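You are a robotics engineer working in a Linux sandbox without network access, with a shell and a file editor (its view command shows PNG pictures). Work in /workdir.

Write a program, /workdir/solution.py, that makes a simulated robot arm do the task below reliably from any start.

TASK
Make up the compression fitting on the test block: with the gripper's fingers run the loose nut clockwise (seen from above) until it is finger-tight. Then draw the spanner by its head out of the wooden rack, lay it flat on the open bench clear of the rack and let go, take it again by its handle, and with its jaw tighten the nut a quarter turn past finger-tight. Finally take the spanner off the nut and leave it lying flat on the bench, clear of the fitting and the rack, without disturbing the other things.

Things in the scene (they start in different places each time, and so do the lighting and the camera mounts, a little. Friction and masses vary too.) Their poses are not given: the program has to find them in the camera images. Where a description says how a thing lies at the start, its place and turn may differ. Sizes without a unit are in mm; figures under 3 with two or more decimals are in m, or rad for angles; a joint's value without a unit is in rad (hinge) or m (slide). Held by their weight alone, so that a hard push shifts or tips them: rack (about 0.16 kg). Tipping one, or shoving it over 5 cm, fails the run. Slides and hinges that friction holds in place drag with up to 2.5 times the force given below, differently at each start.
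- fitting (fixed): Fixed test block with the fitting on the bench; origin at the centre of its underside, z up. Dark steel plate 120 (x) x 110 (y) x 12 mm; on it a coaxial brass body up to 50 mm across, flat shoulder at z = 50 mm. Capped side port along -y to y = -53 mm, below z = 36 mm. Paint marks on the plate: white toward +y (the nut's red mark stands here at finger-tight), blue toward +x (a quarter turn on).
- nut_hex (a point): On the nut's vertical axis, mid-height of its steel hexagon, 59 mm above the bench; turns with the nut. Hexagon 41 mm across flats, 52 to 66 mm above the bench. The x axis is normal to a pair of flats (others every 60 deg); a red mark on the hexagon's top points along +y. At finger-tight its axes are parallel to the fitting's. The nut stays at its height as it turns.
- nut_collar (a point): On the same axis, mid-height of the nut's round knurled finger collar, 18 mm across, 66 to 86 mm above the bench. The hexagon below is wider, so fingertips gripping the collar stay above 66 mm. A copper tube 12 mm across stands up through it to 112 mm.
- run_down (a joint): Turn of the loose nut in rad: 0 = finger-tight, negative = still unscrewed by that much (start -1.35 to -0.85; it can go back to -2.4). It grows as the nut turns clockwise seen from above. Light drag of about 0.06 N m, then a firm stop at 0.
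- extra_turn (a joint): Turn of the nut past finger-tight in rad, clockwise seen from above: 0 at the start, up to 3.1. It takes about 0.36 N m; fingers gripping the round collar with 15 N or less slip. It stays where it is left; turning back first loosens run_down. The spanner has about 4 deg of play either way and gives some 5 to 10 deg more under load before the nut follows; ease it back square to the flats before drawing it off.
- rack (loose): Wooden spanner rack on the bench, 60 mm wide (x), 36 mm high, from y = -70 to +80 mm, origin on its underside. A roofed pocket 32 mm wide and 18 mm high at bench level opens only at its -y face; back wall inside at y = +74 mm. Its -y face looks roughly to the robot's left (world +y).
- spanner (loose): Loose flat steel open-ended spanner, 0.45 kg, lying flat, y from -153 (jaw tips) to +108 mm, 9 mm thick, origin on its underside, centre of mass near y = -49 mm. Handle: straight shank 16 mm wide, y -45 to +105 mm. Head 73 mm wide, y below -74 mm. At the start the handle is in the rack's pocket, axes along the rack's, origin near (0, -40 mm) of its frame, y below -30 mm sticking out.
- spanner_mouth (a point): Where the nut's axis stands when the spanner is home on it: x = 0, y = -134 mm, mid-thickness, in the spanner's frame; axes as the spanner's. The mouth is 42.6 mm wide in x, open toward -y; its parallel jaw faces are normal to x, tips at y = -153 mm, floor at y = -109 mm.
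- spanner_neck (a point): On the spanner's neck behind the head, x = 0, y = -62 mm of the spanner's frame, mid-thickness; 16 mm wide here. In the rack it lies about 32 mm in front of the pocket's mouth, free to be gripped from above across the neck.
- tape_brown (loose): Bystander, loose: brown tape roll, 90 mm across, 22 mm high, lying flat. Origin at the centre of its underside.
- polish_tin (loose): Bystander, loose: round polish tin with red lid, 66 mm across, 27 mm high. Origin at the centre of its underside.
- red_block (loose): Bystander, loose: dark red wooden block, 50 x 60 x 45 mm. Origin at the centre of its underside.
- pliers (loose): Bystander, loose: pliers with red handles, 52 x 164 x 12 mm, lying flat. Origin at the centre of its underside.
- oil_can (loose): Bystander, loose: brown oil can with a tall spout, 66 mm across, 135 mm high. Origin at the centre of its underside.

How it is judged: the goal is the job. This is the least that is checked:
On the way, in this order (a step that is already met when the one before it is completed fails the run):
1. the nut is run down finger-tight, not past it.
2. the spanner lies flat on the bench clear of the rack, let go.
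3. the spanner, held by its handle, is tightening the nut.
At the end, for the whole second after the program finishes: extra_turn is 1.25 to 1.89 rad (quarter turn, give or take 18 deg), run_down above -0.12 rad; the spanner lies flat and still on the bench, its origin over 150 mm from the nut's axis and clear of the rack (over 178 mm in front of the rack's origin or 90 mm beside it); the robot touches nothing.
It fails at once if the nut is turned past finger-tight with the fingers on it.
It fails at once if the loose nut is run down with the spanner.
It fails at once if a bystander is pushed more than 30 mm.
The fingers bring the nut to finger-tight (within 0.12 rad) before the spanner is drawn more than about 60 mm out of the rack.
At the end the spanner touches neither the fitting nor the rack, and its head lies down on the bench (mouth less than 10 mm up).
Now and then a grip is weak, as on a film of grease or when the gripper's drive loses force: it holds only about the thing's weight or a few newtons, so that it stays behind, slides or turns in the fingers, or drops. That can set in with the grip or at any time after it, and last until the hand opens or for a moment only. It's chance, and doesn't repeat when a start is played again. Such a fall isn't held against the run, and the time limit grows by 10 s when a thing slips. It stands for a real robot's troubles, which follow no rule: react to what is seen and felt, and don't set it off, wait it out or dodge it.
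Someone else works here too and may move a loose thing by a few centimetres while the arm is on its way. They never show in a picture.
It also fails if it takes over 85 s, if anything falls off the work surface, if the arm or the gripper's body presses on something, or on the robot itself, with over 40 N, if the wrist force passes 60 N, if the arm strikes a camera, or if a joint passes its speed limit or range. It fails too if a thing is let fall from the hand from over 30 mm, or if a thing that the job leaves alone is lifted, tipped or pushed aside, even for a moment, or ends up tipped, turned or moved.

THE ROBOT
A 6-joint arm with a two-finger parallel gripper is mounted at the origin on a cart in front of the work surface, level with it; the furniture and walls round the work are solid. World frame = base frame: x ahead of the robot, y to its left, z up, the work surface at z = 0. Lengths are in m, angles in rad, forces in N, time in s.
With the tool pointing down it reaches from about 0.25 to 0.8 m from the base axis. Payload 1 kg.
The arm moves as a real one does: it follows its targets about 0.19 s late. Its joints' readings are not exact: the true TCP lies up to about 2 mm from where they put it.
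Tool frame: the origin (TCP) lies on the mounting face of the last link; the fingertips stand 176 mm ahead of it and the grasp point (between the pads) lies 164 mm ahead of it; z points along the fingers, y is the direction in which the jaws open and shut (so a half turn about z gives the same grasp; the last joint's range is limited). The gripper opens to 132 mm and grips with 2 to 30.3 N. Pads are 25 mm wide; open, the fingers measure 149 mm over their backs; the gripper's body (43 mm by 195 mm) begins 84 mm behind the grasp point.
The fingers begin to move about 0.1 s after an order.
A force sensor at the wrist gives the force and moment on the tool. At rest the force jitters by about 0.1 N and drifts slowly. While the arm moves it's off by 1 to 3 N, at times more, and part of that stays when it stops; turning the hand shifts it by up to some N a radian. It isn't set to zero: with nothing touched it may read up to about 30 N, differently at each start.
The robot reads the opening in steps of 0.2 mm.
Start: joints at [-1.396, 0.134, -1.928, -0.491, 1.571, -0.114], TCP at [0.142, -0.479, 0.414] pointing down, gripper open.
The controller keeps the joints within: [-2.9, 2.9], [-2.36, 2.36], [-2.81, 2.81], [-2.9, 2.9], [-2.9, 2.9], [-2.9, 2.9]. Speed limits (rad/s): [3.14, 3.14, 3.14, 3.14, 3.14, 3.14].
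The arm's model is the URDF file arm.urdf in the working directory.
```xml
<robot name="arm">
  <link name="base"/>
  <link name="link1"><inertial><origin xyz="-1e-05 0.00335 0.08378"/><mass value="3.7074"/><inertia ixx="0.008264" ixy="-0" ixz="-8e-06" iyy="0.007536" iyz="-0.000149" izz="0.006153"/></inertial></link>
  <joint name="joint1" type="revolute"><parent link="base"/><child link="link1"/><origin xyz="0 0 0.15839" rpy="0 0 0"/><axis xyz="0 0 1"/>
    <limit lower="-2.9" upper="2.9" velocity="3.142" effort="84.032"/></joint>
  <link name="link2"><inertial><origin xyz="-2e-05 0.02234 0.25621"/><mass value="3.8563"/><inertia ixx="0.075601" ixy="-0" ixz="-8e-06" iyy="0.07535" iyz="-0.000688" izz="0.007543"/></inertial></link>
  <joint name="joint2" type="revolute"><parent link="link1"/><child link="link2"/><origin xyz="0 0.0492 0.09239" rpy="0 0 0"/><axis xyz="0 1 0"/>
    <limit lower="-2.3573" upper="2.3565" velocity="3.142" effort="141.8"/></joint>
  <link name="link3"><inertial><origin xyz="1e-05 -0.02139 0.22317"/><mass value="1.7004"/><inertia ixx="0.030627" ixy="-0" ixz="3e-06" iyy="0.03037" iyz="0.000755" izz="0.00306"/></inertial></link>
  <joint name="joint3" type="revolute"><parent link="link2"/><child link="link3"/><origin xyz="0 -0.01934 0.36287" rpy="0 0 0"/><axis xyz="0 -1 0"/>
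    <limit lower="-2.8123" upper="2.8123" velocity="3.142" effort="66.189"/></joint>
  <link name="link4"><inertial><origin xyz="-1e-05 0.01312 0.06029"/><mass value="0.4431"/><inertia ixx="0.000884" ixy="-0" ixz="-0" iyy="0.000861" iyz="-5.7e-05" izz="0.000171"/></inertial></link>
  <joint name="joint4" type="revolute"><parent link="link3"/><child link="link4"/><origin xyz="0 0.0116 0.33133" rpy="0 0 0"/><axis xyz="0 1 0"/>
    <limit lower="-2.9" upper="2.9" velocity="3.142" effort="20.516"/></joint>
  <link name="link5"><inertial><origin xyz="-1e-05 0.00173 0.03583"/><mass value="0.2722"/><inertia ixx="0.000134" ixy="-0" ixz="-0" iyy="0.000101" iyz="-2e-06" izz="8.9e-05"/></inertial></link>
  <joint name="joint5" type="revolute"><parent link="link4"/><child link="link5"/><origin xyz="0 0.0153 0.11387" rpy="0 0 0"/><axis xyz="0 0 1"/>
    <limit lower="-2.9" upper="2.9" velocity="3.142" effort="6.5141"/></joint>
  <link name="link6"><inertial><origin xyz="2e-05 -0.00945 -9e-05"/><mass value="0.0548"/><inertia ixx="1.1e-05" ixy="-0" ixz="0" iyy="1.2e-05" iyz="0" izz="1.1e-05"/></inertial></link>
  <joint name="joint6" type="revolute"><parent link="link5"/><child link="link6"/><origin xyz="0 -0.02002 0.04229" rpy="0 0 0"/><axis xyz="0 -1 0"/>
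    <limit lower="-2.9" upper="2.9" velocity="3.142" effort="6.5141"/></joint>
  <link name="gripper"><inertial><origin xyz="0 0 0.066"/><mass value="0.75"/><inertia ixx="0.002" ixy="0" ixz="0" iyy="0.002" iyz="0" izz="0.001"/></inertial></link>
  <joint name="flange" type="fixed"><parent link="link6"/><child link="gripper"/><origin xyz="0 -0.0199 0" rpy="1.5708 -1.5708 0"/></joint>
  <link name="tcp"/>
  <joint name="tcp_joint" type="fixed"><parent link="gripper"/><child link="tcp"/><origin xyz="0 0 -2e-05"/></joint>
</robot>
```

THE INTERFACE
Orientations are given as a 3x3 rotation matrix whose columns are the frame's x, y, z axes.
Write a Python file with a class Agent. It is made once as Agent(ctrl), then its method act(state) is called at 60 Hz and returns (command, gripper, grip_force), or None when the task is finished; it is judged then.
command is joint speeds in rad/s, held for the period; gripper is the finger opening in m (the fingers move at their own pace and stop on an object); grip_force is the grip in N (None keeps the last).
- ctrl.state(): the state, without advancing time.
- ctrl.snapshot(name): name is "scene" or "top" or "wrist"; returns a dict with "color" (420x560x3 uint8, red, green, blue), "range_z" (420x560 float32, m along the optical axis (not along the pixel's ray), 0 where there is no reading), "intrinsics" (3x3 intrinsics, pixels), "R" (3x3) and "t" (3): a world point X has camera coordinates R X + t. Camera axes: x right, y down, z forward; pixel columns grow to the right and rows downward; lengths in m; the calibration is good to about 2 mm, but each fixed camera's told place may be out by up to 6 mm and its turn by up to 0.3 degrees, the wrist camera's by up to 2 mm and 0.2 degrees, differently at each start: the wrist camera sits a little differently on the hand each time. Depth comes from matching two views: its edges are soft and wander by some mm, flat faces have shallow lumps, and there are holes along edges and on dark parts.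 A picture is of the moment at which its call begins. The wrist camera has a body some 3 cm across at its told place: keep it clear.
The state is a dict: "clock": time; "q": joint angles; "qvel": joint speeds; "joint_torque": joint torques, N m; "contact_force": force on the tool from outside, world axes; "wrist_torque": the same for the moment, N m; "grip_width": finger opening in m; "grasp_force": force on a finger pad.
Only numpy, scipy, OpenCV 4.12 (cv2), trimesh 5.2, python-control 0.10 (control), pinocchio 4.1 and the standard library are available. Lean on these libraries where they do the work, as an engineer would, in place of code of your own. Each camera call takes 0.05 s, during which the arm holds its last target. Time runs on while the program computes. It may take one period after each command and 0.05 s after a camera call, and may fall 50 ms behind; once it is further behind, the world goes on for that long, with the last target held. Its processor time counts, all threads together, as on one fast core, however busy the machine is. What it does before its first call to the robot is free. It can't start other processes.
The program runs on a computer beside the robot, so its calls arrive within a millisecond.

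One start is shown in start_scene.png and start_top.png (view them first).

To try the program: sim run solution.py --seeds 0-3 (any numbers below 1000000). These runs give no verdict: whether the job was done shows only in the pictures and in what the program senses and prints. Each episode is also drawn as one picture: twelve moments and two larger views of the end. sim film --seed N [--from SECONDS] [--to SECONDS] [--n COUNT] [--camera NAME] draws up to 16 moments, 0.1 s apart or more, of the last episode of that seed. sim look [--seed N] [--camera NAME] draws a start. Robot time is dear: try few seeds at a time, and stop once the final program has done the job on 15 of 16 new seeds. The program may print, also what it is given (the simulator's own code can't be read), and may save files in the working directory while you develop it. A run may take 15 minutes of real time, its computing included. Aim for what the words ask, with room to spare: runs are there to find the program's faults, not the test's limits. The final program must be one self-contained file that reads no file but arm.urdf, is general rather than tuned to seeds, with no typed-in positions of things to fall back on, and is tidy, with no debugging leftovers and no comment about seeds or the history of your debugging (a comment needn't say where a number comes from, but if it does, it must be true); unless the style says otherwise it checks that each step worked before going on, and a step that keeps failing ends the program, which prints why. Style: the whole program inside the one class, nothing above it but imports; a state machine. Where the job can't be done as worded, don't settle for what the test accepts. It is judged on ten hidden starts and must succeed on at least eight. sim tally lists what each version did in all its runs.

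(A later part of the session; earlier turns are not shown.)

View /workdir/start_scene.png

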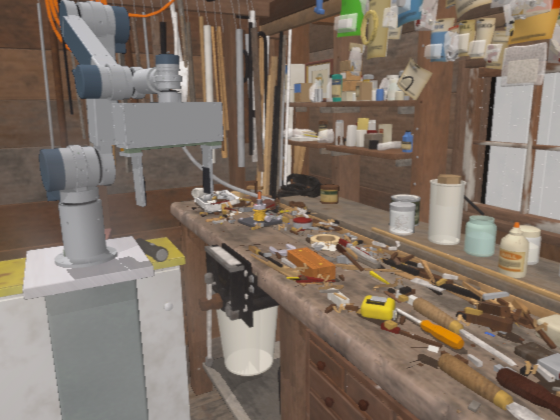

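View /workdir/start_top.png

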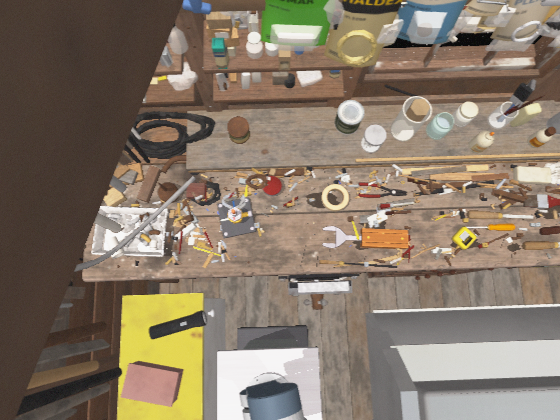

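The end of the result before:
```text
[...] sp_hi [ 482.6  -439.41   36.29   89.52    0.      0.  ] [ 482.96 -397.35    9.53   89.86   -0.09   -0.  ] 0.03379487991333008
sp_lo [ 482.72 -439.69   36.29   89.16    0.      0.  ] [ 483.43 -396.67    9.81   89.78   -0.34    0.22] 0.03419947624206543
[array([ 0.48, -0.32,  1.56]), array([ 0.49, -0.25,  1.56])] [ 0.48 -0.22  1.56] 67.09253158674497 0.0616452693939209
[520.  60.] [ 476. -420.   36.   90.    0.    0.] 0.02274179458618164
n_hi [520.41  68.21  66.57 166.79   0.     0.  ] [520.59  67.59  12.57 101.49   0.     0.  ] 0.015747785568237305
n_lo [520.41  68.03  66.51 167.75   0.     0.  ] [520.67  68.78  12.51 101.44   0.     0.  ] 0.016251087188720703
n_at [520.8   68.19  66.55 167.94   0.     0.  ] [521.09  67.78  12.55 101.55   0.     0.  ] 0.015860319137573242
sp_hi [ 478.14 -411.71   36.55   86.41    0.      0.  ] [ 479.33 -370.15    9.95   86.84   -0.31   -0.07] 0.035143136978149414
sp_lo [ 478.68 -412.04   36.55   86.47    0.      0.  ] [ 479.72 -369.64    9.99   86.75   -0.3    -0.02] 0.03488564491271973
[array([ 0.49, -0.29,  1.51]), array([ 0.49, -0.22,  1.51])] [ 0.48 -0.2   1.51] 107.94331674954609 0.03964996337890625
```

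```bash
cd /workdir; mkdir -p L; cat > wrap.txt <<'E'


import pickle, os
Base = Agent
def _pr(T):
    return None if T is None else np.round(np.r_[T[:3,3]*1000,np.degrees([Base.yaw(T),np.arcsin(T[2,0]),np.arcsin(T[2,1])])],1).tolist()
class Agent(Base):
    def __init__(s, ctrl):
        super().__init__(ctrl); s.log=[]; s.pics=[]; s.name=''; s.tag=f"{abs(s.state['contact_force'][2]):.1f}_{abs(s.state['contact_force'][0]):.0f}"
        print('tag',s.tag)
        for n in s.RECOVERY:
            def mk(n,f):
                def g():
                    s.name=n; s.say('>',n); return (yield from f())
                return g
            setattr(s,n,mk(n,getattr(s,n)))
        snap=ctrl.snapshot
        class C:
            def snapshot(_,n):
                r=snap(n); s.pics.append(dict(t=s.state['clock'],name=s.name,st=s.state,shot={**r,'color':r['color'].copy(),'range_z':r['range_z'].copy()},
                   mem={k:getattr(s,k) for k in('camera_error','bench','nut_xy','nut','plate','rack','spanner','in_hand')})); return r
            def state(_): return ctrl.state()
        s.ctrl=C()
    def say(s,*a): print(f"{s.state['clock']:.1f}",*a)
    def note_nut(s,n):
        super().note_nut(n); s.say('  nut',_pr(n),'turn',round(np.degrees(s.turn),1),'cam',(s.camera_error*1000).round(1))
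    def locate_spanner(s,v,*a):
        r=super().locate_spanner(v,*a)
        if VERBOSE or r is None: s.say('  sp',_pr(r),'' if s.in_hand is None or r is None else ('hand',_pr(np.linalg.inv(v.hand)@r)))
        return r
    def read_hexagon(s,*a):
        r=super().read_hexagon(*a); s.say('  hex skew',round(np.degrees(r),1),'turn',round(np.degrees(s.turn),1)); return r
    def plan_parking(s):
        r=super().plan_parking(); s.say('  park',r.round(3),'touch',round(s.touch_offset*1000,1)); return r
    def act(s,st):
        try: r=super().act(st)
        except Exception:
            import traceback; print(traceback.format_exc()); r=None
        if r is not None: r=HOOK(s,r)
        s.log.append((s.name,np.r_[st['clock'],s.target,s.hand(),st['contact_force'],st['wrist_torque'],st['grip_width'],st['grasp_force']]))
        if r is None:
            print('end',st['clock'],'spanner',_pr(s.spanner),'rack',_pr(s.rack),'margin',None if s.spanner is None else round(float(s.parking_margin(*s.spanner[:2,3])),3))
            pickle.dump(dict(log=s.log,pics=s.pics,relief=s.relief),open(f'/workdir/L/{s.tag}.pkl','wb'))
        return r
VERBOSE=True
def HOOK(s,r): return r
E
cat solution.py wrap.txt > dbg.py; sim run dbg.py --seeds 2-3
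```

```text
seed 2: ran (45.85 s)
  peaks (forces smoothed over 0.04 s; joint_speed as a share of its limit): {'wrist_N': 16.61, 'joint_speed': 0.78}
  printed:
    tag 14.8_0
    0.0 > survey
    0.0 > measure_fitting
    4.5   nut [560.5, 62.2, 65.1, 128.7, 0.0, 0.0] turn -65.4 cam [-0.3  0.1]
    4.5 > run_down
    8.2 > check_nut
    10.3   nut [560.4, 62.3, 65.0, 65.0, 0.0, 0.0] turn -1.7 cam [-0.3  0.1]
    10.3 > find_rack
    12.0 > find_spanner
    13.2   sp [496.3, -380.5, 8.5, 84.5, -0.3, -0.1] 
    13.2 > draw
    14.1   sp [496.9, -380.6, 8.5, 84.8, -0.2, -0.1] 
    14.9   sp [496.4, -380.5, 8.6, 84.5, -0.2, -0.1] 
    16.7   sp [497.1, -380.5, 8.6, 84.7, -0.2, -0.2] ('hand', [-58.9, -1.0, 7.8, 0.3, -0.2, -0.2])
    18.2   sp [503.5, -297.8, 11.8, 85.2, 0.0, -0.2] ('hand', [-58.9, -1.1, 7.5, 0.3, 0.0, -0.2])
    19.2   sp [508.9, -231.4, 11.7, 85.3, -0.1, -0.0] ('hand', [-58.9, -1.3, 7.6, 0.5, -0.1, -0.0])
    19.2 > lay_down
    19.2   park [ 0.52  -0.192  1.488] touch 1.4
    20.1 > let_go
    21.6 > find_spanner
    22.9   sp [519.7, -192.3, 8.2, 85.0, -0.1, 0.1] 
    22.9 > take_handle
    24.0   sp [519.3, -192.1, 8.2, 85.0, -0.1, 0.2] 
    24.8   sp [519.3, -191.9, 8.3, 85.0, -0.1, -0.1] 
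    26.8   sp [520.0, -192.0, 8.3, 85.1, -0.1, -0.1] ('hand', [-22.1, -0.8, 7.6, 0.2, -0.1, -0.1])
    27.4   sp [520.3, -192.1, 21.7, 85.2, -0.5, -0.3] ('hand', [-22.0, -1.0, 7.7, 0.3, -0.5, -0.3])
    27.4 > engage
    29.3   sp [676.1, -103.3, 63.9, 125.1, -0.5, -0.2] ('hand', [-22.1, -1.2, 7.7, 0.4, -0.5, -0.2])
    30.2   sp [658.3, -76.7, 64.2, 125.0, -0.5, -0.3] ('hand', [-22.1, -1.2, 7.7, 0.3, -0.5, -0.3])
    31.9   sp [637.4, -48.0, 64.3, 124.9, -0.5, -0.1] ('hand', [-22.1, -1.1, 7.7, 0.3, -0.5, -0.1])
    31.9 > tighten
    35.8   sp [438.0, 7.9, 64.5, 24.3, -0.7, -0.2] ('hand', [-22.1, -1.6, 7.8, 1.1, -0.7, -0.2])
    35.8   hex skew 6.0 turn 93.0
    35.8 > disengage
    35.8   sp [438.1, 7.9, 64.5, 24.3, -0.7, -0.4] ('hand', [-22.0, -1.6, 7.8, 1.1, -0.7, -0.4])
    35.8   hex skew 6.2 turn 92.9
    36.9   sp [443.6, -3.7, 64.2, 29.6, -0.5, -0.2] ('hand', [-22.0, -1.0, 7.7, 0.3, -0.5, -0.2])
    36.9   hex skew 0.1 turn 93.5
    38.0   sp [410.2, -23.7, 64.6, 29.8, -0.5, -0.1] ('hand', [-22.1, -1.3, 7.7, 0.4, -0.5, -0.1])
    38.0 > lay_down
    38.0   park [ 0.536 -0.184  1.575] touch 1.4
    40.2 > let_go
    42.0 > find_spanner
    43.3   sp [536.1, -184.3, 8.2, 89.9, -0.2, -0.0] 
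    43.3 > check_nut
    44.5   nut [560.4, 62.3, 65.0, -28.8, 0.0, 0.0] turn 92.1 cam [-0.3  0.1]
    44.5 > retire
    Done: the nut is 92 deg past finger-tight.
    end 44.5 spanner [536.1, -184.3, 8.2, 89.9, -0.2, -0.0] rack [493.1, -419.3, 35.1, 85.3, 0.0, 0.0] margin 0.06
seed 3: ran (46.13 s)
  peaks (forces smoothed over 0.04 s; joint_speed as a share of its limit): {'wrist_N': 19.57, 'joint_speed': 0.78}
  printed:
    tag 0.4_5
    0.0 > survey
    0.0 > measure_fitting
    4.4   nut [520.5, 66.8, 66.5, 166.9, 0.0, 0.0] turn -65.2 cam [1.1 0.4]
    4.4 > run_down
    8.1 > check_nut
    10.6   nut [520.6, 66.9, 66.5, 103.8, 0.0, 0.0] turn -2.1 cam [1.1 0.4]
    10.6 > find_rack
    12.2 > find_spanner
    13.4   sp [480.2, -370.9, 10.1, 86.8, -0.3, 0.2] 
    13.4 > draw
    14.3   sp [480.4, -370.8, 9.9, 86.7, -0.2, 0.2] 
    15.1   sp [480.7, -370.8, 10.0, 86.8, -0.3, 0.4] 
    17.2   sp [481.7, -370.8, 10.2, 86.9, -0.4, 0.3] ('hand', [-58.1, -0.8, 9.4, 0.1, -0.4, 0.3])
    18.6   sp [487.9, -291.3, 13.2, 86.3, 0.1, 0.2] ('hand', [-58.1, -0.8, 8.9, 0.1, 0.1, 0.2])
    19.8   sp [491.7, -225.1, 13.2, 86.3, 0.0, 0.3] ('hand', [-58.0, -0.9, 9.0, 0.1, 0.0, 0.3])
    19.8 > lay_down
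    19.8   park [ 0.488 -0.2    1.507] touch -0.0
    20.4 > let_go
    21.9 > find_spanner
    23.2   sp [486.6, -199.9, 9.8, 86.2, -0.2, 0.1] 
    23.2 > take_handle
    24.4   sp [486.6, -199.8, 9.7, 86.2, -0.2, 0.4] 
    25.1   sp [486.7, -199.7, 9.6, 86.3, -0.2, 0.1] 
    27.1   sp [487.6, -199.7, 9.7, 86.4, -0.2, 0.2] ('hand', [-21.9, -0.8, 9.1, 0.2, -0.2, 0.2])
    27.7   sp [487.5, -199.5, 22.9, 86.5, -0.5, 0.1] ('hand', [-21.8, -1.0, 9.1, 0.3, -0.5, 0.1])
    27.7 > engage
    29.2   sp [568.9, -129.7, 65.4, 103.9, -0.6, 0.0] ('hand', [-21.8, -1.2, 9.2, 0.4, -0.6, 0.0])
    30.1   sp [561.4, -98.4, 66.2, 103.7, -0.6, -0.1] ('hand', [-21.8, -1.1, 9.2, 0.3, -0.6, -0.1])
    31.8   sp [552.9, -63.5, 65.8, 103.9, -0.6, 0.2] ('hand', [-21.8, -1.2, 9.1, 0.4, -0.6, 0.2])
    31.8 > tighten
    35.6   sp [387.1, 61.1, 66.7, 2.7, -0.8, 0.2] ('hand', [-21.9, -1.7, 9.3, 1.1, -0.8, 0.2])
    35.6   hex skew 7.9 turn 91.0
    35.6 > disengage
    35.6   sp [387.3, 61.0, 66.8, 2.8, -0.9, 0.0] ('hand', [-21.8, -1.7, 9.4, 1.2, -0.9, 0.0])
    35.6   hex skew 6.9 turn 92.0
    36.8   sp [388.4, 46.6, 66.2, 9.1, -0.5, 0.1] ('hand', [-21.9, -1.5, 9.2, 0.6, -0.5, 0.1])
    36.8   hex skew 1.0 turn 91.6
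    37.9   sp [349.5, 39.4, 65.9, 9.0, -0.5, 0.1] ('hand', [-21.9, -1.4, 9.2, 0.5, -0.5, 0.1])
    37.9 > lay_down
    37.9   park [ 0.472 -0.184  1.507] touch 0.0
    40.4 > let_go
    42.2 > find_spanner
    43.6   sp [471.8, -184.6, 9.8, 85.9, -0.2, 0.0] 
    43.6 > check_nut
    44.8   nut [520.6, 66.8, 66.5, 9.9, 0.0, 0.0] turn 91.8 cam [1.1 0.4]
    44.8 > retire
    Done: the nut is 92 deg past finger-tight.
    end 44.7833 spanner [471.8, -184.6, 9.8, 85.9, -0.2, 0.0] rack [479.6, -413.4, 36.5, 86.3, 0.0, 0.0] margin 0.05
seed 2 drawn, picture: /workdir/pics/film_30_2.png
seed 3 drawn, picture: /workdir/pics/film_30_3.png
2 run
```

View /workdir/pics/film_30_2.png

```bash
cd /workdir; cat > pl.py <<'E'
import pickle,sys,numpy as np,cv2
d=pickle.load(open(f'L/{sys.argv[1]}.pkl','rb'));L=np.array([l[1] for l in d['log']]);N=[l[0] for l in d['log']]
t0,t1=(float(sys.argv[2]),float(sys.argv[3])) if len(sys.argv)>2 else (0,99)
k=(L[:,0]>=t0)&(L[:,0]<=t1);L=L[k];N=[n for n,x in zip(N,k) if x];t=L[:,0]
c,s=np.cos(L[:,8]),np.sin(L[:,8]);F=L[:,9:12]-L[0,9:12];M=L[:,12:15]-L[0,12:15]
rows=[('F along,side,z',np.c_[c*F[:,0]+s*F[:,1],-s*F[:,0]+c*F[:,1],F[:,2]]),('M along, side, z',np.c_[c*M[:,0]+s*M[:,1],-s*M[:,0]+c*M[:,1],M[:,2]]),('width mm, grasp N',np.c_[np.minimum(L[:,15],.05)*1000,L[:,16]]),('err mm',np.clip((L[:,5:8]-L[:,1:4])*1000,-4,4)),('z',L[:,[3,7]]*1000)]
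W,H=1900,260;im=np.full((H*len(rows),W,3),255,'u1');X=((t-t[0])/(t[-1]-t[0])*(W-80)+70)
for i,(n,Y) in enumerate(rows):
    lo,hi=Y.min(),Y.max()+1e-6;f=lambda y:i*H+H-15-(y-lo)/(hi-lo)*(H-35)
    for y in np.linspace(lo,hi,6):cv2.line(im,(70,int(f(y))),(W,int(f(y))),(225,)*3);cv2.putText(im,f'{y:.2f}',(0,int(f(y))),0,.45,(0,0,0))
    for j in range(Y.shape[1]):cv2.polylines(im,[np.int32(np.c_[X,f(Y[:,j])])],False,[(0,0,220),(0,160,0),(220,0,0)][j],1,cv2.LINE_AA)
    cv2.putText(im,n,(900,i*H+14),0,.5,(0,0,0))
for i in range(len(N)):
    if i==0 or N[i]!=N[i-1]:cv2.line(im,(int(X[i]),0),(int(X[i]),9999),(150,)*3);cv2.putText(im,f'{N[i]} {t[i]:.1f}',(int(X[i]),30+(i%5)*12),0,.45,(0,0,0))
cv2.imwrite('o.png',im)
P=[p for p in d['pics'] if t0<=p['t']<=t1][-24:];ims=[]
for p in P:
    a=cv2.resize(p['shot']['color'][...,::-1],(420,315));cv2.putText(a,f"{p['name']} {p['t']:.1f}",(5,305),0,.6,(0,255,0),2);ims.append(a)
while len(ims)%4:ims.append(ims[0]*0)
if ims:cv2.imwrite('o2.png',np.vstack([np.hstack(ims[i:i+4]) for i in range(0,len(ims),4)]))
E
python3 pl.py 0.4_5 4
```

```bash
cd /workdir; python3 pl.py 0.4_5 4 50
```

View /workdir/o.png

View /workdir/o2.png

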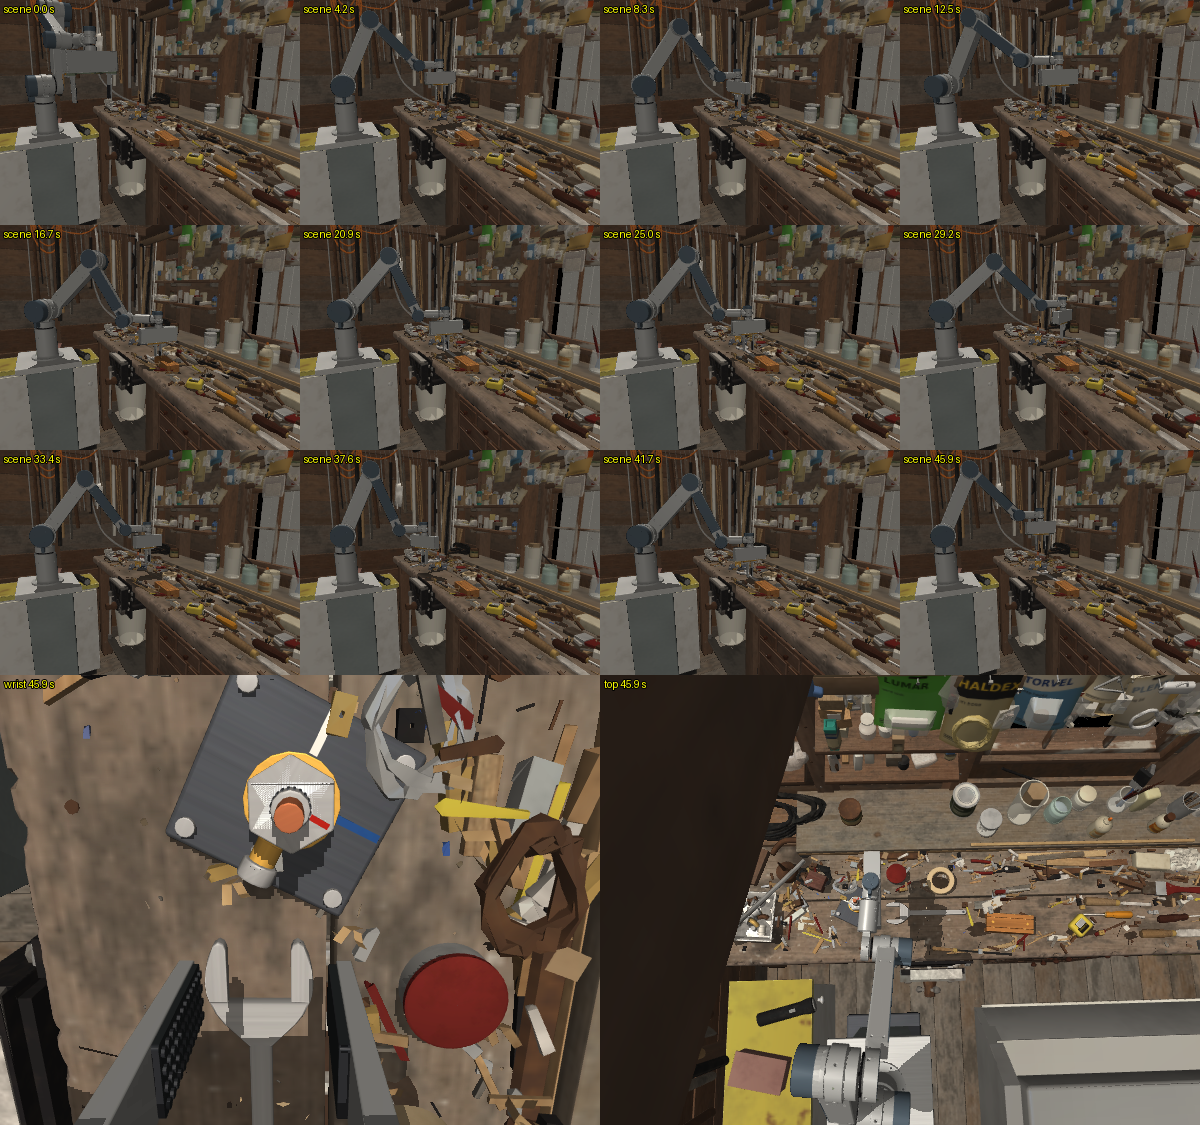

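```text
Traceback (most recent call last):
  File "/workdir/pl.py", line 3, in <module>
    t0,t1=(float(sys.argv[2]),float(sys.argv[3])) if len(sys.argv)>2 else (0,99)
                                    ~~~~~~~~^^^
IndexError: list index out of range
```

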